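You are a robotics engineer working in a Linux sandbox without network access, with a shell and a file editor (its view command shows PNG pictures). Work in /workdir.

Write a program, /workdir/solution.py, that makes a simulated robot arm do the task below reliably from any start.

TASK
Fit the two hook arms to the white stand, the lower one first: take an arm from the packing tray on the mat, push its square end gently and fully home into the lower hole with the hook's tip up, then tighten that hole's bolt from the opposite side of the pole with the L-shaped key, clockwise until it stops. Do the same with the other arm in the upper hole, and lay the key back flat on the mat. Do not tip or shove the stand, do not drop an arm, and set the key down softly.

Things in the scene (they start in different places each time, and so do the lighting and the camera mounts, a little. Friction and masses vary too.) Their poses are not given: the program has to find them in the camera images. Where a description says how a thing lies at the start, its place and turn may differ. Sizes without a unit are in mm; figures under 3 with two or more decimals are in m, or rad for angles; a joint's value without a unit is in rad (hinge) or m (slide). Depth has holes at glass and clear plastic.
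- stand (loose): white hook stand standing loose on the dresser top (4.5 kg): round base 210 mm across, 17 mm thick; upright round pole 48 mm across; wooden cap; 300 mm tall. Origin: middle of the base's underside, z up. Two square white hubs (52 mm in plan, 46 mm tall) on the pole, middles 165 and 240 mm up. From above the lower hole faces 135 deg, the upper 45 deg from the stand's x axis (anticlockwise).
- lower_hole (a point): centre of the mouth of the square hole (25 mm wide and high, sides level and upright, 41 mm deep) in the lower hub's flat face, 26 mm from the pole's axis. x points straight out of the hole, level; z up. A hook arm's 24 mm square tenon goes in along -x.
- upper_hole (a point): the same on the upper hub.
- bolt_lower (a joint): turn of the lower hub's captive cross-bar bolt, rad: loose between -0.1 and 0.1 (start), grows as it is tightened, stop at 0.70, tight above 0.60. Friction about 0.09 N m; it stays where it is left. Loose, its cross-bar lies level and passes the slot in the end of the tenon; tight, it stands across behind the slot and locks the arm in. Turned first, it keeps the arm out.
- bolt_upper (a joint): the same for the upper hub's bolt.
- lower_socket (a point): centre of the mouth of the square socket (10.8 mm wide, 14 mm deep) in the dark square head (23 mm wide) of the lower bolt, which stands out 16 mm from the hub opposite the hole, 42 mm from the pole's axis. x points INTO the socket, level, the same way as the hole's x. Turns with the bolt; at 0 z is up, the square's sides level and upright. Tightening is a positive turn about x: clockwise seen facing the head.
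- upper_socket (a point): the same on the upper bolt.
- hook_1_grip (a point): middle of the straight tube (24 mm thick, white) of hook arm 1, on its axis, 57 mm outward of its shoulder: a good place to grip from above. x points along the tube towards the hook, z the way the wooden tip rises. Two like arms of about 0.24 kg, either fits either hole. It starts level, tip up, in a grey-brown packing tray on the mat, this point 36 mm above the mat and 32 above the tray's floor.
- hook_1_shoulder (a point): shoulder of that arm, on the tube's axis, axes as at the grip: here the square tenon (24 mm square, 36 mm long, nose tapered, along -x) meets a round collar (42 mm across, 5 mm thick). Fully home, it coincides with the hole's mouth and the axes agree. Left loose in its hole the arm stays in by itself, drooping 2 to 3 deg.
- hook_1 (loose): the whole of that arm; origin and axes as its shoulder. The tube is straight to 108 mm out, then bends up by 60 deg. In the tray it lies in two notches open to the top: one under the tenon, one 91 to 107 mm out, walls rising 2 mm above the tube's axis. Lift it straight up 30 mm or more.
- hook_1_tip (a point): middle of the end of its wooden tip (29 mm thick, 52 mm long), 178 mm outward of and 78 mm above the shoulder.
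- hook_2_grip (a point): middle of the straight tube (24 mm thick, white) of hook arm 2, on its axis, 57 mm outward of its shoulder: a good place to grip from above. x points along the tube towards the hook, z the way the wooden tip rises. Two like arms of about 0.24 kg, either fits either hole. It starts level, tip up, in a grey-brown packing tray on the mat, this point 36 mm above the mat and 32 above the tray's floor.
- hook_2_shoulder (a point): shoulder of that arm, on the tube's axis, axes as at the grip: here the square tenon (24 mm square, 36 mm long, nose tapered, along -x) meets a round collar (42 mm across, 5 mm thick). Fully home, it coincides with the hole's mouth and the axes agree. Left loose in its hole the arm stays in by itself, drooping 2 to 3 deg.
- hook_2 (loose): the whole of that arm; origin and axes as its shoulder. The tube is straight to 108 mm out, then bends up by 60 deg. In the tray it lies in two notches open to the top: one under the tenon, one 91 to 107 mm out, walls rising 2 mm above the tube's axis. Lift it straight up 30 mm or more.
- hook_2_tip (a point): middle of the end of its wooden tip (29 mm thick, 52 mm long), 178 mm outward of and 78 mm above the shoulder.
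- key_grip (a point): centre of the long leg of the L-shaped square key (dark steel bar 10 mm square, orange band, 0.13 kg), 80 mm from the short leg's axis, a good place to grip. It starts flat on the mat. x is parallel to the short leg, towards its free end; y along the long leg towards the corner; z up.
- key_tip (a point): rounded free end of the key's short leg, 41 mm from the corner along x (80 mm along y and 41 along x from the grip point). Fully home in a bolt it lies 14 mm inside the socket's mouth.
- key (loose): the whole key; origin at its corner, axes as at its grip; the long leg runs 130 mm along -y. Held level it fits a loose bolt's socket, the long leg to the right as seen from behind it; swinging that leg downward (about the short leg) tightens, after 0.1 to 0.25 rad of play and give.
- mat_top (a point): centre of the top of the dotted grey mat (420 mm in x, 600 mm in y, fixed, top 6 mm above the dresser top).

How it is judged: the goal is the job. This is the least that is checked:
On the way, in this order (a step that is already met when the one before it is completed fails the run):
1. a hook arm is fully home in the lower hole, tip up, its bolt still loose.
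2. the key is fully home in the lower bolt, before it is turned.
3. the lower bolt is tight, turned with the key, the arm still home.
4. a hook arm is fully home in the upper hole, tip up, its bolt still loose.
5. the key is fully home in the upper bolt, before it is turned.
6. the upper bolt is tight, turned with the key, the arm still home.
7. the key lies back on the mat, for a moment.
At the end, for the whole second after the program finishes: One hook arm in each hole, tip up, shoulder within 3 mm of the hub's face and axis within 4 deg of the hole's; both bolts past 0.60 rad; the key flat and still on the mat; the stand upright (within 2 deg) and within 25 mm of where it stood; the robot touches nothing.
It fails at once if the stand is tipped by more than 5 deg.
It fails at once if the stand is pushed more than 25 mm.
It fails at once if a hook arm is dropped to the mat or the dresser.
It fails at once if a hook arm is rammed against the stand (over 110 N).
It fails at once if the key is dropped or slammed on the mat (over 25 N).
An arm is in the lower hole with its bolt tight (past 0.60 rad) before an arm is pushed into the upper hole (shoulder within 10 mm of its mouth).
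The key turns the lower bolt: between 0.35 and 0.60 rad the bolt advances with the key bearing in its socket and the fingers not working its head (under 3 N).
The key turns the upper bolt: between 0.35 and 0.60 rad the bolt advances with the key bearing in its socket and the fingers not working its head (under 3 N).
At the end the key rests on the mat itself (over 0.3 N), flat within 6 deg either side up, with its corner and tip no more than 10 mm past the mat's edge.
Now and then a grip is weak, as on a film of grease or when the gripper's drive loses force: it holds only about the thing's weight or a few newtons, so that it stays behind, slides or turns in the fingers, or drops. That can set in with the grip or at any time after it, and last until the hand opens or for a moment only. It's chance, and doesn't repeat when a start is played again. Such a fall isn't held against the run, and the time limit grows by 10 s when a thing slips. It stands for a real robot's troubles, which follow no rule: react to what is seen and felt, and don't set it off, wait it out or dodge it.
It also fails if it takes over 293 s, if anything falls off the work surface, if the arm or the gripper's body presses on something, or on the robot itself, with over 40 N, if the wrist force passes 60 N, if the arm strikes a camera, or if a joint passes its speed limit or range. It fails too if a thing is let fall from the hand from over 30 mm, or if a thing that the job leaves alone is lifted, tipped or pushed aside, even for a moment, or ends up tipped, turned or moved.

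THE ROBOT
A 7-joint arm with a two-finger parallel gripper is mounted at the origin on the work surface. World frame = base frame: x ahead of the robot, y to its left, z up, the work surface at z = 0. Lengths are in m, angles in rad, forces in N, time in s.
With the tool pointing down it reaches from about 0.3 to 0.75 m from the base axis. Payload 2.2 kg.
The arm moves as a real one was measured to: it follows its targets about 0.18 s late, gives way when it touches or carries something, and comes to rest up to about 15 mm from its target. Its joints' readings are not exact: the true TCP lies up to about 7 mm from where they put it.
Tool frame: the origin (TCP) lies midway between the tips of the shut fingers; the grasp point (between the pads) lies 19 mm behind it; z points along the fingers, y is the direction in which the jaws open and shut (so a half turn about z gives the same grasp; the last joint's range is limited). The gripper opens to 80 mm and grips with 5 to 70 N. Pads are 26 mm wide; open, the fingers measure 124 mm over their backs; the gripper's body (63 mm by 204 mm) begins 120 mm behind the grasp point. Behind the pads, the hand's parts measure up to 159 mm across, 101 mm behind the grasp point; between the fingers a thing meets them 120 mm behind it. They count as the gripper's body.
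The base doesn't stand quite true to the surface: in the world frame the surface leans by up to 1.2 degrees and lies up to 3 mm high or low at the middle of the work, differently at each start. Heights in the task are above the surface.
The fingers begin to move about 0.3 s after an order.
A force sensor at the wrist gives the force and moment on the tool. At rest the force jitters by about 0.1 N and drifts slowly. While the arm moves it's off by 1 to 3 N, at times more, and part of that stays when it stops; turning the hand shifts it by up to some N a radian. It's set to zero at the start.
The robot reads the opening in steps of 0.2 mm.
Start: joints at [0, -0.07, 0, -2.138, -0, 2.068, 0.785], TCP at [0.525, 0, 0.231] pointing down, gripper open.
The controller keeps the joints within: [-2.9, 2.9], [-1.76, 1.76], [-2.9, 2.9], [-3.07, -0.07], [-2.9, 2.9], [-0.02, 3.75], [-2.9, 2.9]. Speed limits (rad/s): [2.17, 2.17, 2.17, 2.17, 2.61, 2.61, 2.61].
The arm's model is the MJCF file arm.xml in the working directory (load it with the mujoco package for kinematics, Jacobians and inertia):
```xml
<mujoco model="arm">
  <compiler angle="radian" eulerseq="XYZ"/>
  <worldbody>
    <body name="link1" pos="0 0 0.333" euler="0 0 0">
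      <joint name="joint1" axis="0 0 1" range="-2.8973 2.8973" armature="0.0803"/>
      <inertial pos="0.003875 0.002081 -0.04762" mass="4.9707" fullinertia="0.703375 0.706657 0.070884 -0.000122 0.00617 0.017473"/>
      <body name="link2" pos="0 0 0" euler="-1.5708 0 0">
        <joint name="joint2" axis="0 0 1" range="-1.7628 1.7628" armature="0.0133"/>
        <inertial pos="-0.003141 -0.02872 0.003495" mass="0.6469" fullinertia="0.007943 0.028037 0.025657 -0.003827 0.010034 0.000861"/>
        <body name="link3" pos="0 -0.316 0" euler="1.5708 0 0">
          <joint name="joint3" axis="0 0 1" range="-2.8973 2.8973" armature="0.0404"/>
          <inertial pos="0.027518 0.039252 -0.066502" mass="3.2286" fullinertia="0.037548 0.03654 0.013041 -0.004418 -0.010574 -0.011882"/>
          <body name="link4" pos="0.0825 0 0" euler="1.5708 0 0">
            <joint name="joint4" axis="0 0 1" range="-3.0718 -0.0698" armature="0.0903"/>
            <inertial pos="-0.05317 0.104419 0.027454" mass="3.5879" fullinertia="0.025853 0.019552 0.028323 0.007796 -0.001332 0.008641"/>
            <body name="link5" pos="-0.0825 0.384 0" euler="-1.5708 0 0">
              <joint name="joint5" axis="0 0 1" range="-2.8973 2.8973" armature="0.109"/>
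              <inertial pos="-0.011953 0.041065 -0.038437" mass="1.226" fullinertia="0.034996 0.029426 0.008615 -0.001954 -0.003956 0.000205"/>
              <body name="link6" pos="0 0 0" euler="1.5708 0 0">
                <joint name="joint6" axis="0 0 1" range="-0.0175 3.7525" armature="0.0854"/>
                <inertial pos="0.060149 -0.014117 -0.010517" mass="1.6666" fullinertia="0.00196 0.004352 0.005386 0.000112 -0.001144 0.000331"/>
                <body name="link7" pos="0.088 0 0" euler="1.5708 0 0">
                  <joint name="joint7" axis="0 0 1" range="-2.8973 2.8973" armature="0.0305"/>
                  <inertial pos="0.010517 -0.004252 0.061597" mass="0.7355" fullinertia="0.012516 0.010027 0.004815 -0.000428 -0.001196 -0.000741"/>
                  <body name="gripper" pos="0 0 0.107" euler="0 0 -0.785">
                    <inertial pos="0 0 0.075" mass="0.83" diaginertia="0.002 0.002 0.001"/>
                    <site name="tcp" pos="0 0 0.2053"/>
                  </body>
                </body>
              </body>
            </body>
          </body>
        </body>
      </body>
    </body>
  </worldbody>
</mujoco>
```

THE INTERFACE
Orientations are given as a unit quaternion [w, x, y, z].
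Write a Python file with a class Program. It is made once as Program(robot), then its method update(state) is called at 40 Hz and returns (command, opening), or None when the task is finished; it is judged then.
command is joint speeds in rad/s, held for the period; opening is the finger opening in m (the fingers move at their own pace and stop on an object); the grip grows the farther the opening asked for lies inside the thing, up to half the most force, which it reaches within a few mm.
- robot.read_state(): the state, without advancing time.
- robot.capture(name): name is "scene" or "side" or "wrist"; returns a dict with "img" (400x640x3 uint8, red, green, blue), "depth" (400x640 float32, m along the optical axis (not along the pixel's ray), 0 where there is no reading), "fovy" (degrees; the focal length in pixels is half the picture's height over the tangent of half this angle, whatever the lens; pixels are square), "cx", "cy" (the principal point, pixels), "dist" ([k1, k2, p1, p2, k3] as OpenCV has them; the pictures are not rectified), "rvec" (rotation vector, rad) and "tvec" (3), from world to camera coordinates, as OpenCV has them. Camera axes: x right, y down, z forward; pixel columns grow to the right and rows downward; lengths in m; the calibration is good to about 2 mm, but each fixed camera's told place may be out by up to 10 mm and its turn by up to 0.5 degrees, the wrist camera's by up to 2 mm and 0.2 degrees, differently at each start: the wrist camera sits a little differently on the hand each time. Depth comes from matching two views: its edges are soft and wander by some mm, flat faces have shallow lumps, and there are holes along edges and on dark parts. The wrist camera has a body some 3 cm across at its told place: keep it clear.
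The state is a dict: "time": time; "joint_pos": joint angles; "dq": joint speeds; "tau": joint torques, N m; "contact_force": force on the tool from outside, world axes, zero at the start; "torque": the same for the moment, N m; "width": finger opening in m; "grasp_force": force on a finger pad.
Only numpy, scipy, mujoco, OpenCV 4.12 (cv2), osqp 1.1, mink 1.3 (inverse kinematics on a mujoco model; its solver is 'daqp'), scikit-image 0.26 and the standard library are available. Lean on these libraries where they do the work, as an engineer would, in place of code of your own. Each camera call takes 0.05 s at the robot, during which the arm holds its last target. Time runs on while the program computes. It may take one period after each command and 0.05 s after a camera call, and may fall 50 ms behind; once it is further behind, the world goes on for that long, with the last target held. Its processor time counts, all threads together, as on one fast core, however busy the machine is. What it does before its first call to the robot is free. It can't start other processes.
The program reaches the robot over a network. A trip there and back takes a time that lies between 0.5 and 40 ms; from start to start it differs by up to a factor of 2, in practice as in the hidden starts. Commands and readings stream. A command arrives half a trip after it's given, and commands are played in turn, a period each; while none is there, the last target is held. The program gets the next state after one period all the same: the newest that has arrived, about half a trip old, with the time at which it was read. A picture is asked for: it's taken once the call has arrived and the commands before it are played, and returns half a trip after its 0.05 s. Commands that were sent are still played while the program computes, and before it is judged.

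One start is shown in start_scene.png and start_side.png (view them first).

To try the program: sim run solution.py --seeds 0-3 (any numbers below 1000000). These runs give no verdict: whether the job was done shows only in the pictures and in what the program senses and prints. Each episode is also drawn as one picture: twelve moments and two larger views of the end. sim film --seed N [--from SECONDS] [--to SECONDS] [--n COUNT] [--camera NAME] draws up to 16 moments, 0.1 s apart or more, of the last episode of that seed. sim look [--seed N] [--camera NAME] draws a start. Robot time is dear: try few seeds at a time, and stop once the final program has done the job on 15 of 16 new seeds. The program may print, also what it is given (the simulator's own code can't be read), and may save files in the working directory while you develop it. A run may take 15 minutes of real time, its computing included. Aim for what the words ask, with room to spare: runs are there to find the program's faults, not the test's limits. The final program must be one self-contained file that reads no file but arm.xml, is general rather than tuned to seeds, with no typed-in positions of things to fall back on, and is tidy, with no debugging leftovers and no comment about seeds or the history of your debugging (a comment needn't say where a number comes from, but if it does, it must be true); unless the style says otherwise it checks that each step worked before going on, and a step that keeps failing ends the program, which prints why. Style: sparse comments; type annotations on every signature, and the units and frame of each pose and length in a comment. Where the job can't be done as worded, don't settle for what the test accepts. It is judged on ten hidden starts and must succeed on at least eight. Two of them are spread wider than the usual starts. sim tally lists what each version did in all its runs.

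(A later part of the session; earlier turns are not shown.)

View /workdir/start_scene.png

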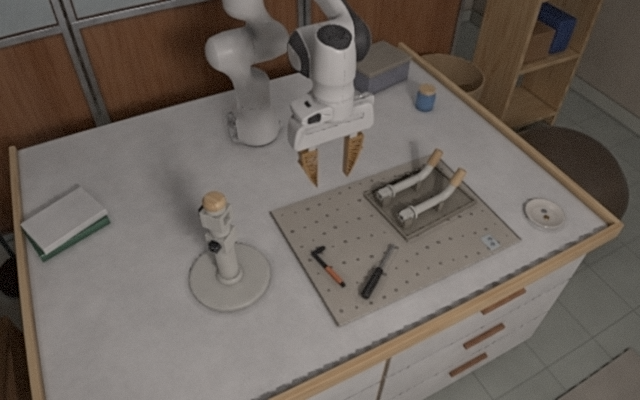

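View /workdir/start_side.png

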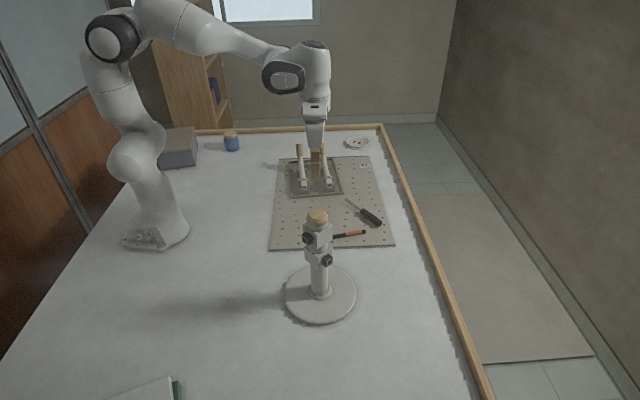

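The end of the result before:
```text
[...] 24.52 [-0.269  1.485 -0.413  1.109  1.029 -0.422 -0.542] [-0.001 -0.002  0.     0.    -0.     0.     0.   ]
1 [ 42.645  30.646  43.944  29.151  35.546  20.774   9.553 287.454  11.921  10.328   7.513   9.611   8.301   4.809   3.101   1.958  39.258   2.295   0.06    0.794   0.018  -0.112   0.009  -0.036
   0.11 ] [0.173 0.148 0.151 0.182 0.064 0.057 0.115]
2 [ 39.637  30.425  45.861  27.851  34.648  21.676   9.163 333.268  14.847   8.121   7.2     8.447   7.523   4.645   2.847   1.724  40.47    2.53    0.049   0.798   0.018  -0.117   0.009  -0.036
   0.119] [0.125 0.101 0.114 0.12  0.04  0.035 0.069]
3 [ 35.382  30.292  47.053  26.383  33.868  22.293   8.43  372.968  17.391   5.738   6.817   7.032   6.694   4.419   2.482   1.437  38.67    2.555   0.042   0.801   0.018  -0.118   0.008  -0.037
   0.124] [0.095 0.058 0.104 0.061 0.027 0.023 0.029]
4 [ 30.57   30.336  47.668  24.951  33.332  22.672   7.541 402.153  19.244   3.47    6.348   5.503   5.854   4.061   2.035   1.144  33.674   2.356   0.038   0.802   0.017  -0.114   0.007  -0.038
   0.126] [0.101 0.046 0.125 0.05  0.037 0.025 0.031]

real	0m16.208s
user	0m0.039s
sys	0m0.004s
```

```bash
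cd /workdir; i=0; for n in 2542968 2740720 2470394 2441458 2533907 2532805 2671028 2615311 2286610 2754759 2882681 2280384 2359695 2466233; do mv data/start_$n.pkl data/start_$i.pkl; i=$((i+1)); done
cat > dev/a2.py <<'E'
import numpy as np, pickle, cv2
np.set_printoptions(precision=3,suppress=True,linewidth=200)
def cloud(c):
    F=200/np.tan(np.radians(c['fovy']/2)); K=np.array([[F,0,c['cx']],[0,F,c['cy']],[0,0,1]])
    uv=np.mgrid[:400,:640][::-1].reshape(2,-1).T.astype('f4'); n=cv2.undistortPoints(uv[:,None],K,np.array(c['dist']))[:,0]
    R=cv2.Rodrigues(np.array(c['rvec']))[0]; return (np.c_[n,np.ones(len(n))]*c['depth'].reshape(-1,1)-c['tvec'])@R
ims=[]
for s in range(14):
    C=pickle.load(open(f'data/start_{s}.pkl','rb')); c=C['side']; P=cloud(c)
    m=(P[:,2]>.285)&(P[:,2]<.33)&(P[:,1]<-.12)&(P[:,0]>.3)&(P[:,0]<.8); o=np.median(P[m],0)
    g=c['img'].reshape(-1,3).max(1); near=np.linalg.norm(P[:,:2]-o[:2],axis=1)<.06
    b=[np.median(P[near&(abs(P[:,2]-z)<.02)&(g<55)],0) for z in (.165,.24)]; d=b[0]-b[1]
    print(s,o,np.hypot(*o[:2]).round(3),np.degrees(np.arctan2(o[1],o[0])).round(),np.degrees(np.arctan2(d[1],d[0])).round())
    ims.append(cv2.resize(C['wrist']['img'][...,::-1],None,fx=.7,fy=.7))
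ims.append(ims[0]*0)
cv2.imwrite('pics/a.png',np.vstack([np.hstack(ims[i:i+3]) for i in range(0,15,3)]))
log,caps=pickle.load(open('data/p0.pkl','rb')); ims=[]
for c in [caps[i] for i in (2,3,4,6)]:
    P=cloud(c); m=abs(P[:,2])<.02; A=np.c_[P[:,:2]-[.5,0],np.ones(len(P))]
    for t in (.006,.003,.002,.0015,.0015,.0015):
        x=np.linalg.lstsq(A[m],P[m,2],rcond=None)[0]; r=P[:,2]-A@x; m=abs(r)<t
    print(x*1e3,r[m].std())
    ims.append(cv2.applyColorMap(np.clip(r.reshape(400,640)/.016*255+128,0,255).astype('u1'),cv2.COLORMAP_TURBO))
cv2.imwrite('pics/b.png',np.vstack([np.hstack(ims[:2]),np.hstack(ims[2:])]))
E
python dev/a2.py
```

View /workdir/pics/a.png

View /workdir/pics/b.png

```text
0 [ 0.539 -0.334  0.294] 0.634 -32.0 -12.0
1 [ 0.542 -0.27   0.29 ] 0.606 -26.0 -1.0
2 [ 0.568 -0.263  0.294] 0.626 -25.0 -1.0
3 [ 0.543 -0.286  0.289] 0.613 -28.0 6.0
4 [ 0.577 -0.297  0.297] 0.649 -27.0 -15.0
5 [ 0.596 -0.275  0.296] 0.656 -25.0 -4.0
6 [ 0.534 -0.293  0.298] 0.609 -29.0 11.0
7 [ 0.48  -0.266  0.295] 0.549 -29.0 -0.0
8 [ 0.473 -0.29   0.297] 0.554 -31.0 -4.0
9 [ 0.515 -0.35   0.295] 0.623 -34.0 -9.0
10 [ 0.517 -0.331  0.299] 0.614 -33.0 nan
11 [ 0.452 -0.332  0.301] 0.561 -36.0 -28.0
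12 [ 0.554 -0.302  0.301] 0.631 -29.0 -5.0
13 [ 0.529 -0.324  0.299] 0.621 -31.0 -0.0
[4.287 2.18  7.293] 0.0008421514084272556
[8.862 6.819 7.625] 0.0008269619528502307
[ 8.292 -2.03   7.583] 0.0008158194845838084
[-6.65  -8.55   3.599] 0.0007878855298513231
numpy/_core/fromnumeric.py:3860: RuntimeWarning: Mean of empty slice.
  return _methods._mean(a, axis=axis, dtype=dtype,
numpy/_core/_methods.py:136: RuntimeWarning: invalid value encountered in divide
  ret = um.true_divide(
```

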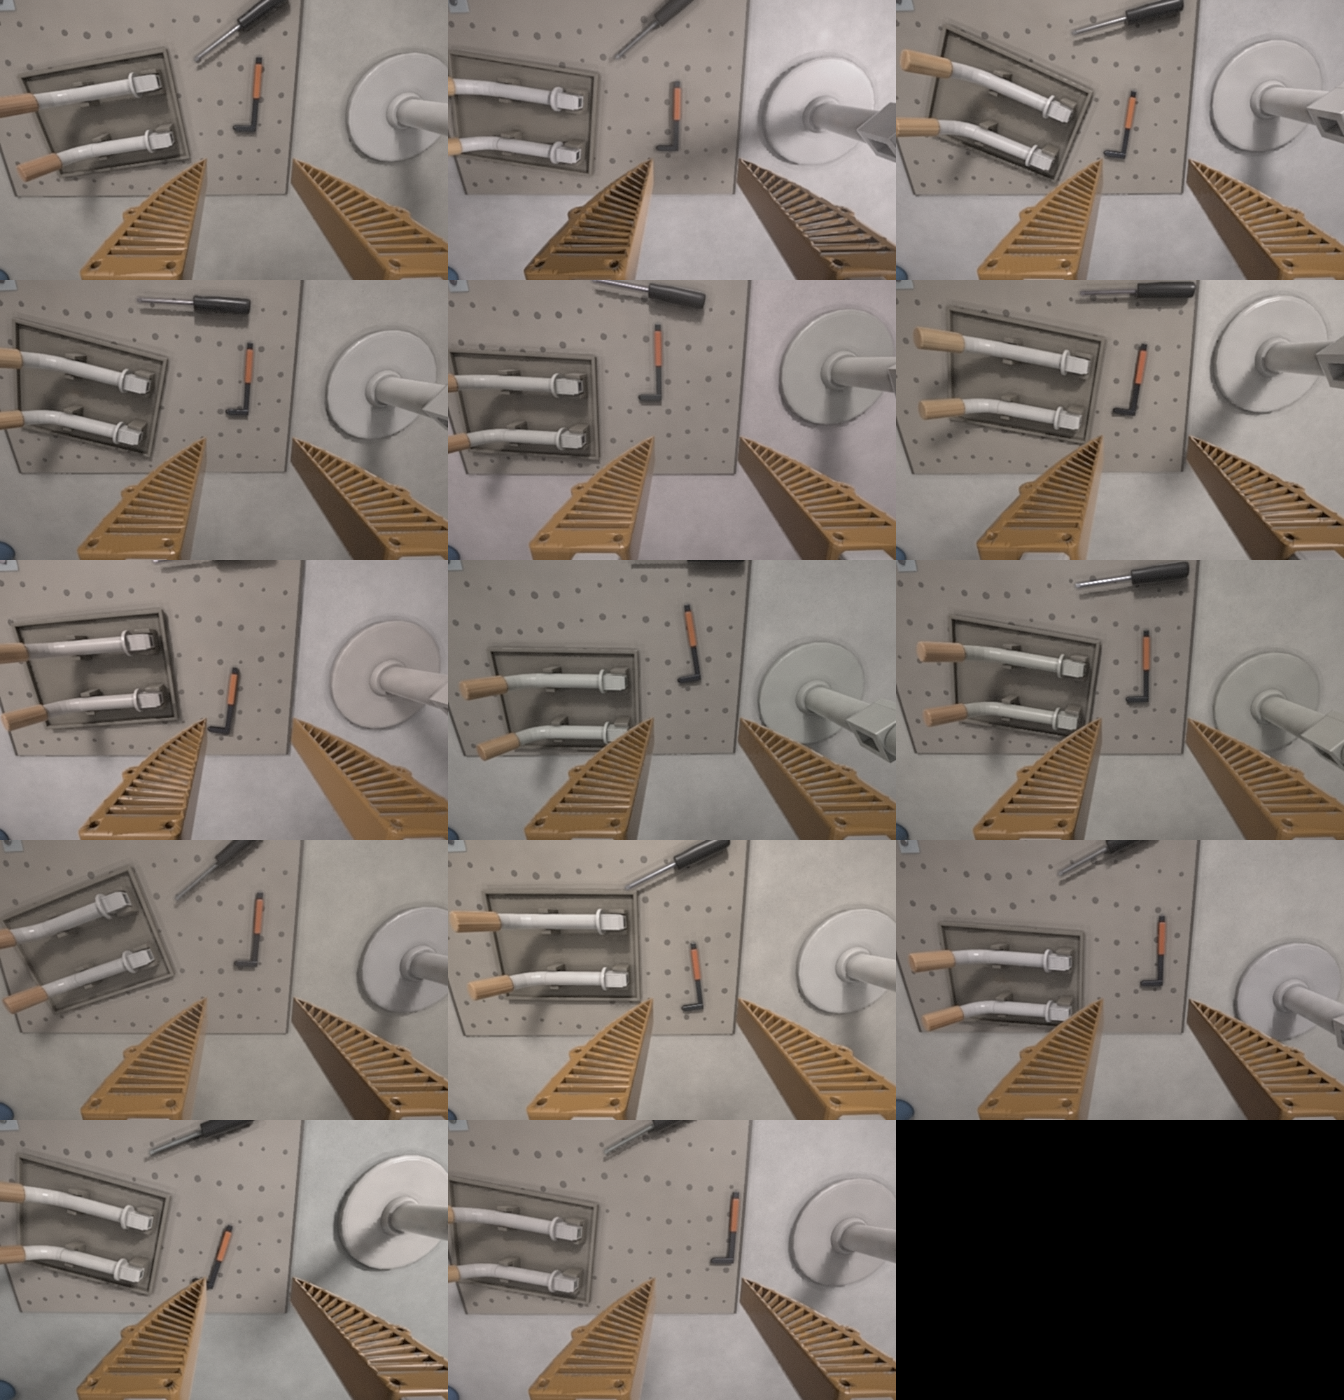

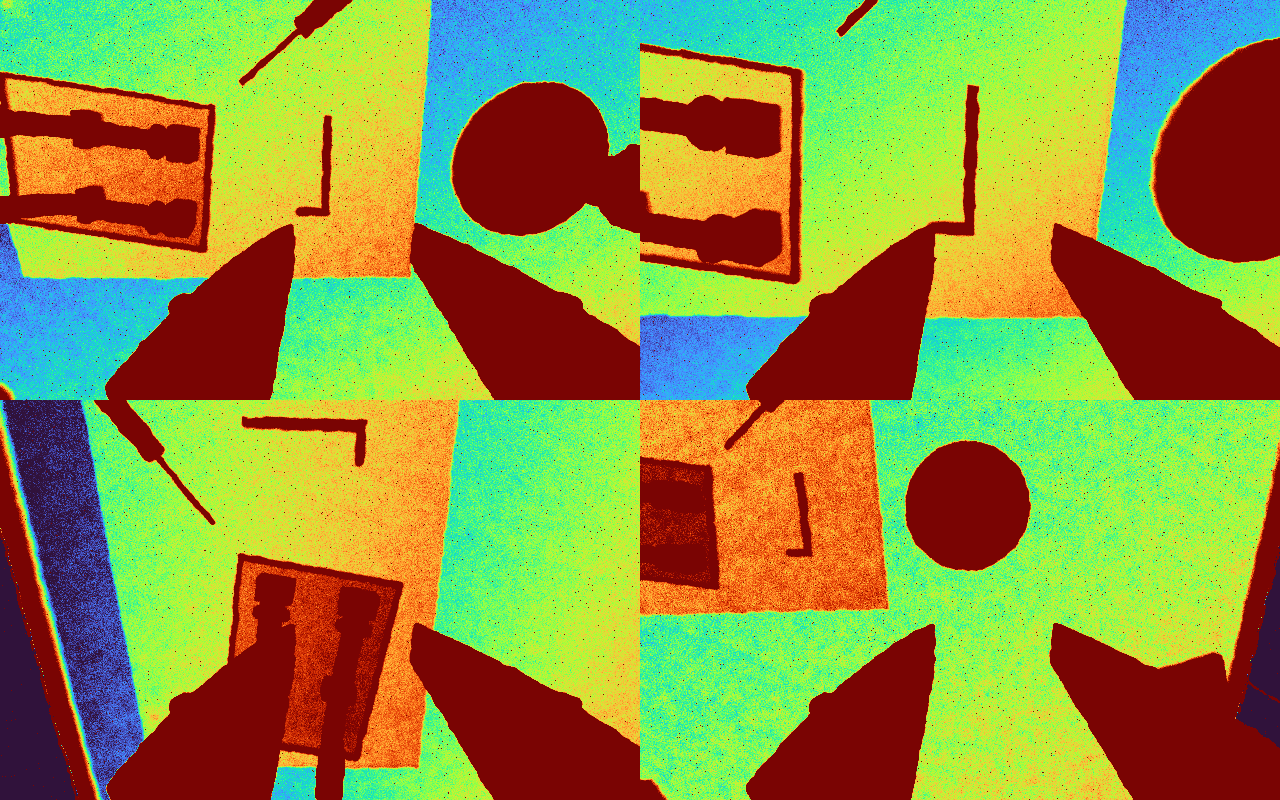

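```bash
cd /workdir; cat > dev/k.py <<'E'
import numpy as np, mujoco
from scipy.spatial.transform import Rotation as Ro
from scipy.optimize import least_squares
np.set_printoptions(precision=2,suppress=True,linewidth=200)
m=mujoco.MjModel.from_xml_path('arm.xml'); d=mujoco.MjData(m)
def T(p=(0,0,0),r=(0,0,0)):
    X=np.eye(4);X[:3,3]=p;X[:3,:3]=Ro.from_rotvec(r).as_matrix();return X
def fk(q):
    d.qpos[:]=q; mujoco.mj_kinematics(m,d); X=T(d.site_xpos[0]);X[:3,:3]=d.site_xmat[0].reshape(3,3);return X
lo,hi=m.jnt_range.T+np.array([[.1],[-.1]]);hi[3]=-.65
def ik(X,q0):
    def f(q):
        Y=fk(q);return np.r_[(Y-X)[:3,3]*1e3,Ro.from_matrix(Y[:3,:3]@X[:3,:3].T).as_rotvec()*300,q[2]*.5]
    r=least_squares(f,np.clip(q0,lo+.01,hi-.01),bounds=(lo,hi),max_nfev=300);return r.x,np.linalg.norm(r.fun[:6])
rad=np.radians
def grip(r,tilt):
    G=T((0,-r,0))@T(r=(tilt,0,0));B=np.eye(4);B[:3,:3]=[[0,1,0],[1,0,0],[0,0,-1]];return G@B@T((0,0,.003))
for x,y,yaw in [(.45,-.33,-28),(.48,-.26,0),(.48,-.26,20),(.54,-.3,0),(.54,-.3,-20),(.54,-.3,20),(.58,-.3,-15),(.6,-.28,10),(.61,-.31,-25),(.61,-.31,20)]:
  for h,a in ((.165,135),(.24,45)):
    S=T((x,y,h),(0,0,rad(a+yaw)))@T((-.069,0,0)); q0=np.array([-.4,.5,0,-1.3,0,1.8,2.6 if a==135 else -2.2])
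    q,e=ik(S@T((-.035,0,0))@grip(.075,0),q0); q1,e1=ik(S@T((-.035,0,0))@grip(.075,-.45),q0)
    print(x,y,yaw,h,q,round(e,1),round(e1,1),[round(float(ik(S@T(r=(.9,0,0))@grip(.075,l-.9),q)[1])) for l in (0,.15,.3,.45,.6,.75,.9)], ik(S@T(r=(.9,0,0))@grip(.075,-.6),q)[0])
E
python dev/k.py
```

```text
0.45 -0.33 -28 0.165 [-0.14  0.56 -0.62 -1.55  0.34  2.    2.8 ] 0.0 0.0 [0, 0, 0, 0, 0, 0, 18] [ 0.18  0.85 -0.97 -1.52  0.44  1.86  2.8 ]
0.45 -0.33 -28 0.24 [-0.86  0.06 -0.   -1.96 -0.    2.02 -1.94] 0.0 0.0 [0, 0, 0, 0, 0, 0, 11] [-0.85  0.33  0.   -1.73  0.13  1.78 -1.97]
0.48 -0.26 0 0.165 [-0.43  0.42 -0.   -1.66 -0.    2.08  2.71] 0.0 0.0 [0, 0, 0, 0, 0, 0, 0] [ 0.08  0.52 -0.49 -1.74 -0.04  2.09  2.8 ]
0.48 -0.26 0 0.24 [-0.7   0.15 -0.   -1.85 -0.    2.   -2.27] 0.0 0.0 [0, 0, 0, 0, 0, 13, 41] [-0.65  0.4   0.   -1.61  0.04  1.71 -2.24]
0.48 -0.26 20 0.165 [-0.37  0.36  0.   -1.74 -0.    2.1   2.42] 0.0 0.0 [0, 0, 0, 0, 0, 0, 0] [-0.3   0.37 -0.   -1.91 -0.37  2.2   2.73]
0.48 -0.26 20 0.24 [-0.65  0.26  0.   -1.7  -0.    1.96 -2.57] 0.0 0.0 [0, 0, 0, 0, 0, 30, 59] [-0.58  0.48  0.   -1.48 -0.04  1.67 -2.49]
0.54 -0.3 0 0.165 [-0.45  0.68 -0.   -1.24 -0.    1.92  2.69] 0.0 0.0 [0, 0, 0, 0, 0, 0, 8] [-0.15  0.72 -0.29 -1.37 -0.1   1.94  2.8 ]
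0.54 -0.3 0 0.24 [-0.69  0.38 -0.   -1.52 -0.    1.9  -2.26] 0.0 0.0 [0, 0, 0, 3, 34, 65, 95] [-0.65  0.68  0.   -1.17  0.04  1.55 -2.23]
0.54 -0.3 -20 0.165 [-0.14  0.78 -0.58 -1.18  0.41  1.85  2.8 ] 0.0 0.0 [0, 0, 0, 0, 16, 36, 56] [ 0.13  1.04 -0.96 -1.14  0.54  1.69  2.8 ]
0.54 -0.3 -20 0.24 [-0.71  0.24 -0.   -1.72 -0.    1.96 -1.93] 0.0 0.0 [0, 0, 0, 0, 2, 29, 55] [-0.7   0.53  0.   -1.42  0.12  1.67 -1.95]
0.54 -0.3 20 0.165 [-0.39  0.6   0.   -1.37 -0.    1.97  2.4 ] 0.0 0.0 [0, 0, 0, 0, 0, 0, 0] [-0.32  0.57 -0.   -1.59 -0.35  2.1   2.66]
0.54 -0.3 20 0.24 [-0.65  0.51  0.   -1.32 -0.    1.83 -2.57] 0.0 0.0 [0, 0, 0, 20, 51, 81, 112] [-0.58  0.81  0.   -0.94 -0.04  1.46 -2.5 ]
0.58 -0.3 -15 0.165 [-0.23  0.97 -0.52 -0.82  0.43  1.71  2.8 ] 0.0 0.0 [0, 0, 0, 15, 34, 53, 72] [ 0.01  1.19 -0.96 -0.8   0.6   1.57  2.8 ]
0.58 -0.3 -15 0.24 [-0.67  0.38 -0.   -1.52 -0.    1.9  -1.98] 0.0 0.0 [0, 0, 0, 4, 32, 60, 87] [-0.66  0.7   0.   -1.13  0.11  1.56 -1.98]
0.6 -0.28 10 0.165 [-0.36  0.9  -0.   -0.86 -0.    1.76  2.6 ] 0.0 0.0 [0, 0, 0, 0, 0, 8, 20] [-0.28  0.84 -0.   -1.12 -0.3   1.85  2.78]
0.6 -0.28 10 0.24 [-0.6   0.6  -0.   -1.18 -0.    1.78 -2.34] 0.0 0.0 [0, 0, 8, 40, 72, 103, 134] [-0.56  0.98  0.02 -0.65  0.    1.35 -2.29]
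0.61 -0.31 -25 0.165 [-0.09  1.41 -1.68 -0.67  1.57  1.42  2.8 ] 17.8 0.0 [0, 6, 29, 51, 72, 94, 115] [ 0.01  1.58 -1.89 -0.72  1.57  1.29  2.8 ]
0.61 -0.31 -25 0.24 [-0.66  0.41 -0.   -1.48 -0.    1.89 -1.79] 0.0 0.0 [0, 0, 0, 6, 32, 57, 81] [-0.66  0.74  0.   -1.07  0.16  1.55 -1.82]
0.61 -0.31 20 0.165 [-0.37  1.01 -0.   -0.67 -0.    1.68  2.42] 0.0 0.0 [0, 0, 0, 0, 0, 0, 0] [-0.3   0.83 -0.   -1.15 -0.32  1.92  2.61]
0.61 -0.31 20 0.24 [-0.6   0.89 -0.   -0.69 -0.    1.58 -2.52] 0.0 0.0 [0, 0, 31, 64, 96, 127, 158] [-0.53  0.98 -0.04 -0.65 -0.    1.41 -2.48]
```

```bash
cd /workdir; mkdir -p src; cat > src/a_base.py <<'E'
"""Fit two hook arms to the stand and tighten their bolts with the L-shaped key.

Units are m, rad, s and N throughout. A Pose is a 4x4 transform, given in the world frame
unless its comment names another. A twist or a wrench is [linear, angular].
"""
from __future__ import annotations

from collections import deque
from collections.abc import Callable, Generator, Sequence
from dataclasses import dataclass
from typing import Any

import cv2
import mujoco
import numpy as np
from scipy import ndimage
from scipy.optimize import least_squares, lsq_linear
from scipy.spatial import cKDTree
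from scipy.spatial.transform import Rotation

cv2.setNumThreads(1)

Array = np.ndarray
Pose = np.ndarray
Vector = Sequence[float] | np.ndarray
Task = Generator[Array, None, Any]  # yields one joint speed command (rad/s) per period

DT = 0.025  # s


class Failure(Exception):
    """A step did not work; the message says why."""


def pose(shift: Vector = (0, 0, 0), turn: Vector = (0, 0, 0)) -> Pose:
    """Pose from a position (m) and a rotation vector (rad), both in its parent frame."""
    out = np.eye(4)
    out[:3, :3] = cv2.Rodrigues(np.array(turn, float))[0]
    out[:3, 3] = shift
    return out


def inv(a: Pose) -> Pose:
    return np.linalg.inv(a)


def apply(a: Pose, points: Vector) -> Array:
    """Points (m) from the frame of a into its parent frame."""
    return np.asarray(points) @ a[:3, :3].T + a[:3, 3]


def twist(a: Pose, b: Pose) -> Array:
    """Shift (m) and turn (rad) that take a to b, in the axes of their parent frame."""
    return np.r_[b[:3, 3] - a[:3, 3], Rotation.from_matrix(b[:3, :3] @ a[:3, :3].T).as_rotvec()]


def offset(a: Pose, b: Pose) -> Array:
    """Shift (m) and turn (rad) that take a to b, in the axes of a."""
    return twist(np.eye(4), inv(a) @ b)


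def norm(v: Array) -> Any:
    return np.sqrt((v * v).sum(-1))


def unit(v: Array) -> Array:
    return v / np.maximum(norm(v), 1e-12)[..., None]


E
cat > src/b_arm.py <<'E'
class Arm:
    """Kinematics, and a servo that makes the soft, sticky arm follow a joint reference."""

    JOINT_STIFFNESS = np.diag([40.0, 30, 50, 25, 35, 25, 10])  # N m/rad
    JOINT_DAMPING = np.diag([4.0, 6, 5, 5, 3, 2, 1])  # N m s/rad
    FLANGE_STIFFNESS = np.diag([400.0] * 3 + [15.0] * 3)  # N/m, N m/rad
    FLANGE_DAMPING = np.diag([37.0] * 3 + [2.0] * 3)  # N s/m, N m s/rad
    FRICTION = 0.85 * np.array([0.75, 1.15, 0.66, 1.17, 0.95, 0.44, 0.5])  # N m
    FLANGE = (0, 0, -0.2053)  # m, tool frame
    COMMAND_LIMIT = 2.0  # rad/s
    DELAY = 3  # periods from a command to its effect in the readings

    def __init__(self, robot: Any) -> None:
        self.model = mujoco.MjModel.from_xml_path("arm.xml")
        self.data = mujoco.MjData(self.model)
        self.low, self.high = self.model.jnt_range.T + np.array([[0.1], [-0.1]])
        self.high[3] = -0.55  # keeps the elbow short of full stretch
        self.state = robot.read_state()
        self.ref = np.array(self.state["joint_pos"], float)
        self.target = self.ref.copy()
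        self.past = deque([self.ref] * self.DELAY, maxlen=self.DELAY)
        self.readings: deque[Array] = deque([np.zeros(6)], maxlen=8)
        self.speed = np.zeros(7)
        self.slide = np.zeros(7)
        self.bias = np.zeros(7)
        self.zero = np.zeros(6)
        self.opening = 0.08  # m
        self.payload = 0.0  # N

    def sense(self, state: dict) -> None:
        self.state = state
        self.readings.append(np.r_[state["contact_force"], state["torque"]])

    def fk(self, q: Array) -> Pose:
        self.data.qpos[:] = q
        mujoco.mj_kinematics(self.model, self.data)
        out = np.eye(4)
        out[:3, :3] = self.data.site_xmat[0].reshape(3, 3)
        out[:3, 3] = self.data.site_xpos[0]
        return out

    def jacobian(self, q: Array, point: Vector = (0, 0, 0)) -> Array:
        """World-axes Jacobian of a point (m, tool frame)."""
        at = apply(self.fk(q), point)
        mujoco.mj_comPos(self.model, self.data)
        jac = np.zeros((6, 7))
        mujoco.mj_jac(self.model, self.data, jac[:3], jac[3:], at, self.model.site_bodyid[0])
        return jac

    @property
    def tcp(self) -> Pose:
        return self.fk(self.state["joint_pos"])

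    def tare(self) -> None:
        self.zero = np.mean(self.readings, 0)

    def wrench(self, frame: Pose) -> Array:
        """Outside force and moment since the last tare, about and in the axes of frame."""
        force, moment = np.split(np.mean(list(self.readings)[-3:], 0) - self.zero, 2)
        moment = moment + np.cross(apply(self.tcp, self.FLANGE) - frame[:3, 3], force)
        return np.r_[force @ frame[:3, :3], moment @ frame[:3, :3]]

    def solve(self, goal: Pose, seed: Array | None = None,
              lever: float = 0.3) -> tuple[Array, float]:
        """Joints for a tool pose and the miss (m); a turn's miss counts at lever (m)."""
        low, high = self.low + 0.06, self.high - 0.06
        weight = 1e3 * np.array([1, 1, 1, lever, lever, lever])
        swivel = 0.3 * np.eye(7)[2]
        seeds = [seed]
        if seed is None:
            bearing = np.arctan2(goal[1, 3], goal[0, 3])
            wrist = np.pi / 4 + bearing - np.arctan2(goal[1, 0], goal[0, 0])
            seeds = [np.array([bearing, 0.3, 0, -1.8, 0, 2.1, w])
                     for w in wrist + 2 * np.pi * np.arange(-1, 2) if abs(w) < 3.7]
        fits = [least_squares(lambda q: np.r_[weight * twist(goal, self.fk(q)), swivel @ q],
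                              np.clip(start, low + 0.01, high - 0.01),
                              lambda q: np.vstack([weight[:, None] * self.jacobian(q), swivel]),
                              bounds=(low, high), max_nfev=150) for start in seeds]
        best = min(fits, key=lambda fit: fit.cost)
        return best.x, norm(best.fun[:6]) / 1e3

    def follow(self, goal: Pose, q: Array) -> Array:
        """One damped step from q towards a nearby tool pose, within the joint ranges."""
        rows = np.vstack([self.jacobian(q), 0.01 * np.eye(7)])
        want = np.r_[twist(self.fk(q), goal), np.zeros(7)]
        return q + lsq_linear(rows, want, (self.low - q, self.high - q), method="bvls").x

    def step(self, ref: Array, relax: bool = False) -> Array:
        """The command that tracks ref; relax lets the joints stick where they are."""
        q = np.asarray(self.state["joint_pos"])
        jac = self.jacobian(q, self.FLANGE)
        stiffness = self.JOINT_STIFFNESS + jac.T @ self.FLANGE_STIFFNESS @ jac
        damping = self.JOINT_DAMPING + jac.T @ self.FLANGE_DAMPING @ jac
        speed = (ref - self.ref) / DT
        change = 0.5 * (speed - self.speed)
        inertial = np.zeros(7)
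        mujoco.mj_fwdPosition(self.model, self.data)
        mujoco.mj_mulM(self.model, self.data, inertial, change / DT)
        error = np.clip(self.past[0] - q, -P['ec'], P['ec'])
        if relax:
            self.slide *= 0.6
        else:
            self.slide = np.clip(self.slide + (speed + P['kz'] * error) * DT / P['eps'], -1, 1)
            self.bias = np.clip(self.bias + P['ki'] * DT * stiffness @ error, -9, 9)
        torque = (inertial + damping @ speed + self.FRICTION * self.slide + self.bias
                  + self.payload * self.jacobian(q)[2])
        wanted = np.clip(ref + np.linalg.solve(stiffness, torque), *self.model.jnt_range.T)
        command = (wanted - self.target) / DT
        command /= max(1.0, np.abs(command).max() / self.COMMAND_LIMIT)
        self.target = self.target + command * DT
        self.ref, self.speed = ref, self.speed + change
        self.past.append(ref)
        return command

    def wait(self, seconds: float) -> Task:
        for _ in range(round(seconds / DT)):
            yield self.step(self.ref, relax=True)

    def settle(self, tolerance: float, seconds: float = 1.5) -> Task:
        """Servo until the tool is within tolerance (m) of its reference, then come to rest."""
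        for tick in range(round(seconds / DT)):
            miss = twist(self.tcp, self.fk(self.ref))
            if tick > self.DELAY and max(norm(miss[:3]), 0.15 * norm(miss[3:])) < tolerance:
                break
            yield self.step(self.ref)
        yield from self.wait(0.25)

    def travel(self, stops: Sequence[Array], speed: float = 0.3) -> Task:
        """Pass through joint postures on straight tool lines (speed in m/s), corners rounded."""
        path, times = [self.ref], [0.0]
        for stop in stops:
            start = path[-1]
            a, b = self.fk(start)[:3, 3], self.fk(stop)[:3, 3]
            count = 2 + int(max(norm(b - a) / 0.02, np.abs(stop - start).max() / 0.15))
            for u in np.arange(1, count + 1) / count:
                q = start + u * (stop - start)
                goal = self.fk(q)
                goal[:3, 3] = a + u * (b - a)
                q = self.follow(goal, self.follow(goal, q))
                turning = np.abs(q - path[-1]) / [0.8, 0.8, 0.8, 0.9, 1.0, 1.0, 1.6]
                times.append(times[-1] + max(norm(b - a) / count / speed, turning.max(), 1e-4))
                path.append(q)
        window = np.hanning(int(np.clip(14 + 20 * times[-1], 14, 30)))
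        clock = np.arange(-len(window) + 2, times[-1] / DT + len(window) - 1) * DT
        track = [np.convolve(np.interp(clock, times, joint), window / window.sum(), "valid")
                 for joint in np.transpose(path)]
        for ref in np.transpose(track):
            yield self.step(ref)

    def move(self, goal: Pose, speed: float = 0.15) -> Task:
        """Move straight to a nearby tool pose."""
        q = self.ref
        for _ in range(8):
            q = self.follow(goal, q)
        yield from self.travel([q], speed)


E
cat > dev/servo.py <<'E'
import sys
P=dict(ec=.006,kz=3,eps=.001,ki=2.0)
exec(open('src/a_base.py').read().replace('from __future__ import annotations','')+open('src/b_arm.py').read())
np.set_printoptions(precision=2,suppress=True,linewidth=200)
class Sim:
    def __init__(s,seed):
        r=np.random.default_rng(seed); s.m=m=mujoco.MjModel.from_xml_path('arm.xml'); m.opt.timestep=.0025; m.opt.gravity[:]=0; m.opt.noslip_iterations=5
        m.dof_frictionloss[:]=np.array([0.75, 1.15, 0.66, 1.17, 0.95, 0.44, 0.5])*r.uniform(.8,1.2,7); m.dof_solimp[:,:2]=.9999; m.dof_solref[:,0]=.005
        s.b=r.normal(size=7)*.2*m.dof_frictionloss
        s.d=mujoco.MjData(m); s.d.qpos[:]=[0,-.07,0,-2.138,0,2.068,.785]; s.qt=s.d.qpos.copy(); s.buf=deque([s.qt]*int(r.uniform(18,32))); mujoco.mj_forward(m,s.d)
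    def read_state(s): return dict(joint_pos=s.d.qpos.copy(),contact_force=np.zeros(3),torque=np.zeros(3),time=s.d.time)
    def go(s,v):
        for i in range(10):
            s.qt=s.qt+v*.0025; s.buf.append(s.qt); qt=s.buf.popleft(); J=np.zeros((6,7)); mujoco.mj_jacBody(s.m,s.d,J[:3],J[3:],8)
            s.d.qfrc_applied[:]=(Arm.JOINT_STIFFNESS+J.T@Arm.FLANGE_STIFFNESS@J)@(qt-s.d.qpos)-(Arm.JOINT_DAMPING+J.T@Arm.FLANGE_DAMPING@J)@s.d.qvel+s.b
            mujoco.mj_step(s.m,s.d)
def trial(seed):
    s=Sim(seed); a=Arm(s); r=np.random.default_rng(seed)
    def run(g):
        e=[]
        for v in g: s.go(v); a.sense(s.read_state()); e.append(norm(twist(a.tcp,a.fk(a.past[0]))[:3])*1e3)
        return np.array(e)
    G=pose((.55,-.25,.2),(0,0,-1))@pose(turn=(np.pi,0,0)); o=[run(a.travel([a.solve(G)[0]])).max()]; e=run(a.settle(.0006)); o+=[len(e)*DT,e[-1]]
    x=[]
    for i in range(3):
        G=pose(r.normal(size=3)*.002)@G; run(a.move(G)); e=run(a.settle(.0006)); x.append([len(e)*DT,e[-1]])
    e=run(a.move(G@pose((.04,0,0)),.015)); h=run(a.settle(0,2))
    return o+list(np.mean(x,0))+[e.max(),e[30:].mean(),h[40:].max()]
for ch in [{},dict(ki=4),dict(kz=8),dict(kz=8,ki=4),dict(kz=1.5),dict(eps=.0003),dict(eps=.003),dict(eps=.003,kz=8,ki=3),dict(ec=.003,ki=4),dict(ec=.003,ki=3,eps=.0005),dict(ki=6,ec=.003)]:
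    P=dict(ec=.006,kz=3,eps=.001,ki=2.0)|ch; R=np.array([trial(i) for i in range(6)]); print(ch,R.mean(0),R.max(0))
E
time python dev/servo.py
```

```text
{} [6.05 1.06 0.33 0.67 0.4  1.84 0.55 0.29] [8.76 1.6  0.51 0.92 0.46 4.14 1.69 0.62]
{'ki': 4} [5.67 1.27 0.48 0.78 0.48 1.84 0.52 0.37] [8.19 1.68 0.66 1.12 0.64 3.65 1.26 1.26]
{'kz': 8} [6.05 1.03 0.29 0.61 0.43 2.08 0.56 0.27] [8.76 1.62 0.52 0.83 0.54 4.5  1.61 0.51]
{'kz': 8, 'ki': 4} [5.66 1.12 0.44 0.66 0.46 1.92 0.53 0.29] [8.18 1.3  0.52 1.14 0.62 3.42 1.22 0.72]
{'kz': 1.5} [6.06 1.15 0.31 0.74 0.4  1.9  0.54 0.37] [8.76 1.6  0.5  0.97 0.44 4.04 1.69 0.88]
{'eps': 0.0003} [6.   1.   0.27 0.6  0.38 1.78 0.51 0.27] [8.77 1.45 0.4  0.75 0.49 4.16 1.59 0.4 ]
{'eps': 0.003} [6.35 1.28 0.48 0.89 0.39 2.46 0.71 0.34] [8.94 1.75 0.83 1.28 0.51 5.03 1.83 0.87]
{'eps': 0.003, 'kz': 8, 'ki': 3} [6.12 1.1  0.56 0.85 0.41 2.29 0.58 0.35] [8.61 1.65 0.91 1.   0.53 3.63 1.4  0.87]
{'ec': 0.003, 'ki': 4} [5.79 1.25 0.68 0.64 0.43 1.96 0.66 0.32] [8.45 1.75 1.02 0.88 0.58 3.84 1.84 0.83]
{'ec': 0.003, 'ki': 3, 'eps': 0.0005} [5.92 1.15 0.4  0.65 0.49 1.72 0.6  0.3 ] [8.69 1.73 0.5  1.03 0.69 4.35 2.16 0.57]
{'ki': 6, 'ec': 0.003} [5.7  1.53 0.93 0.88 0.8  2.09 1.17 1.65] [8.04 1.75 1.54 1.18 1.11 3.2  1.5  3.81]

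real	0m12.922s
user	0m13.294s
sys	0m0.108s
```

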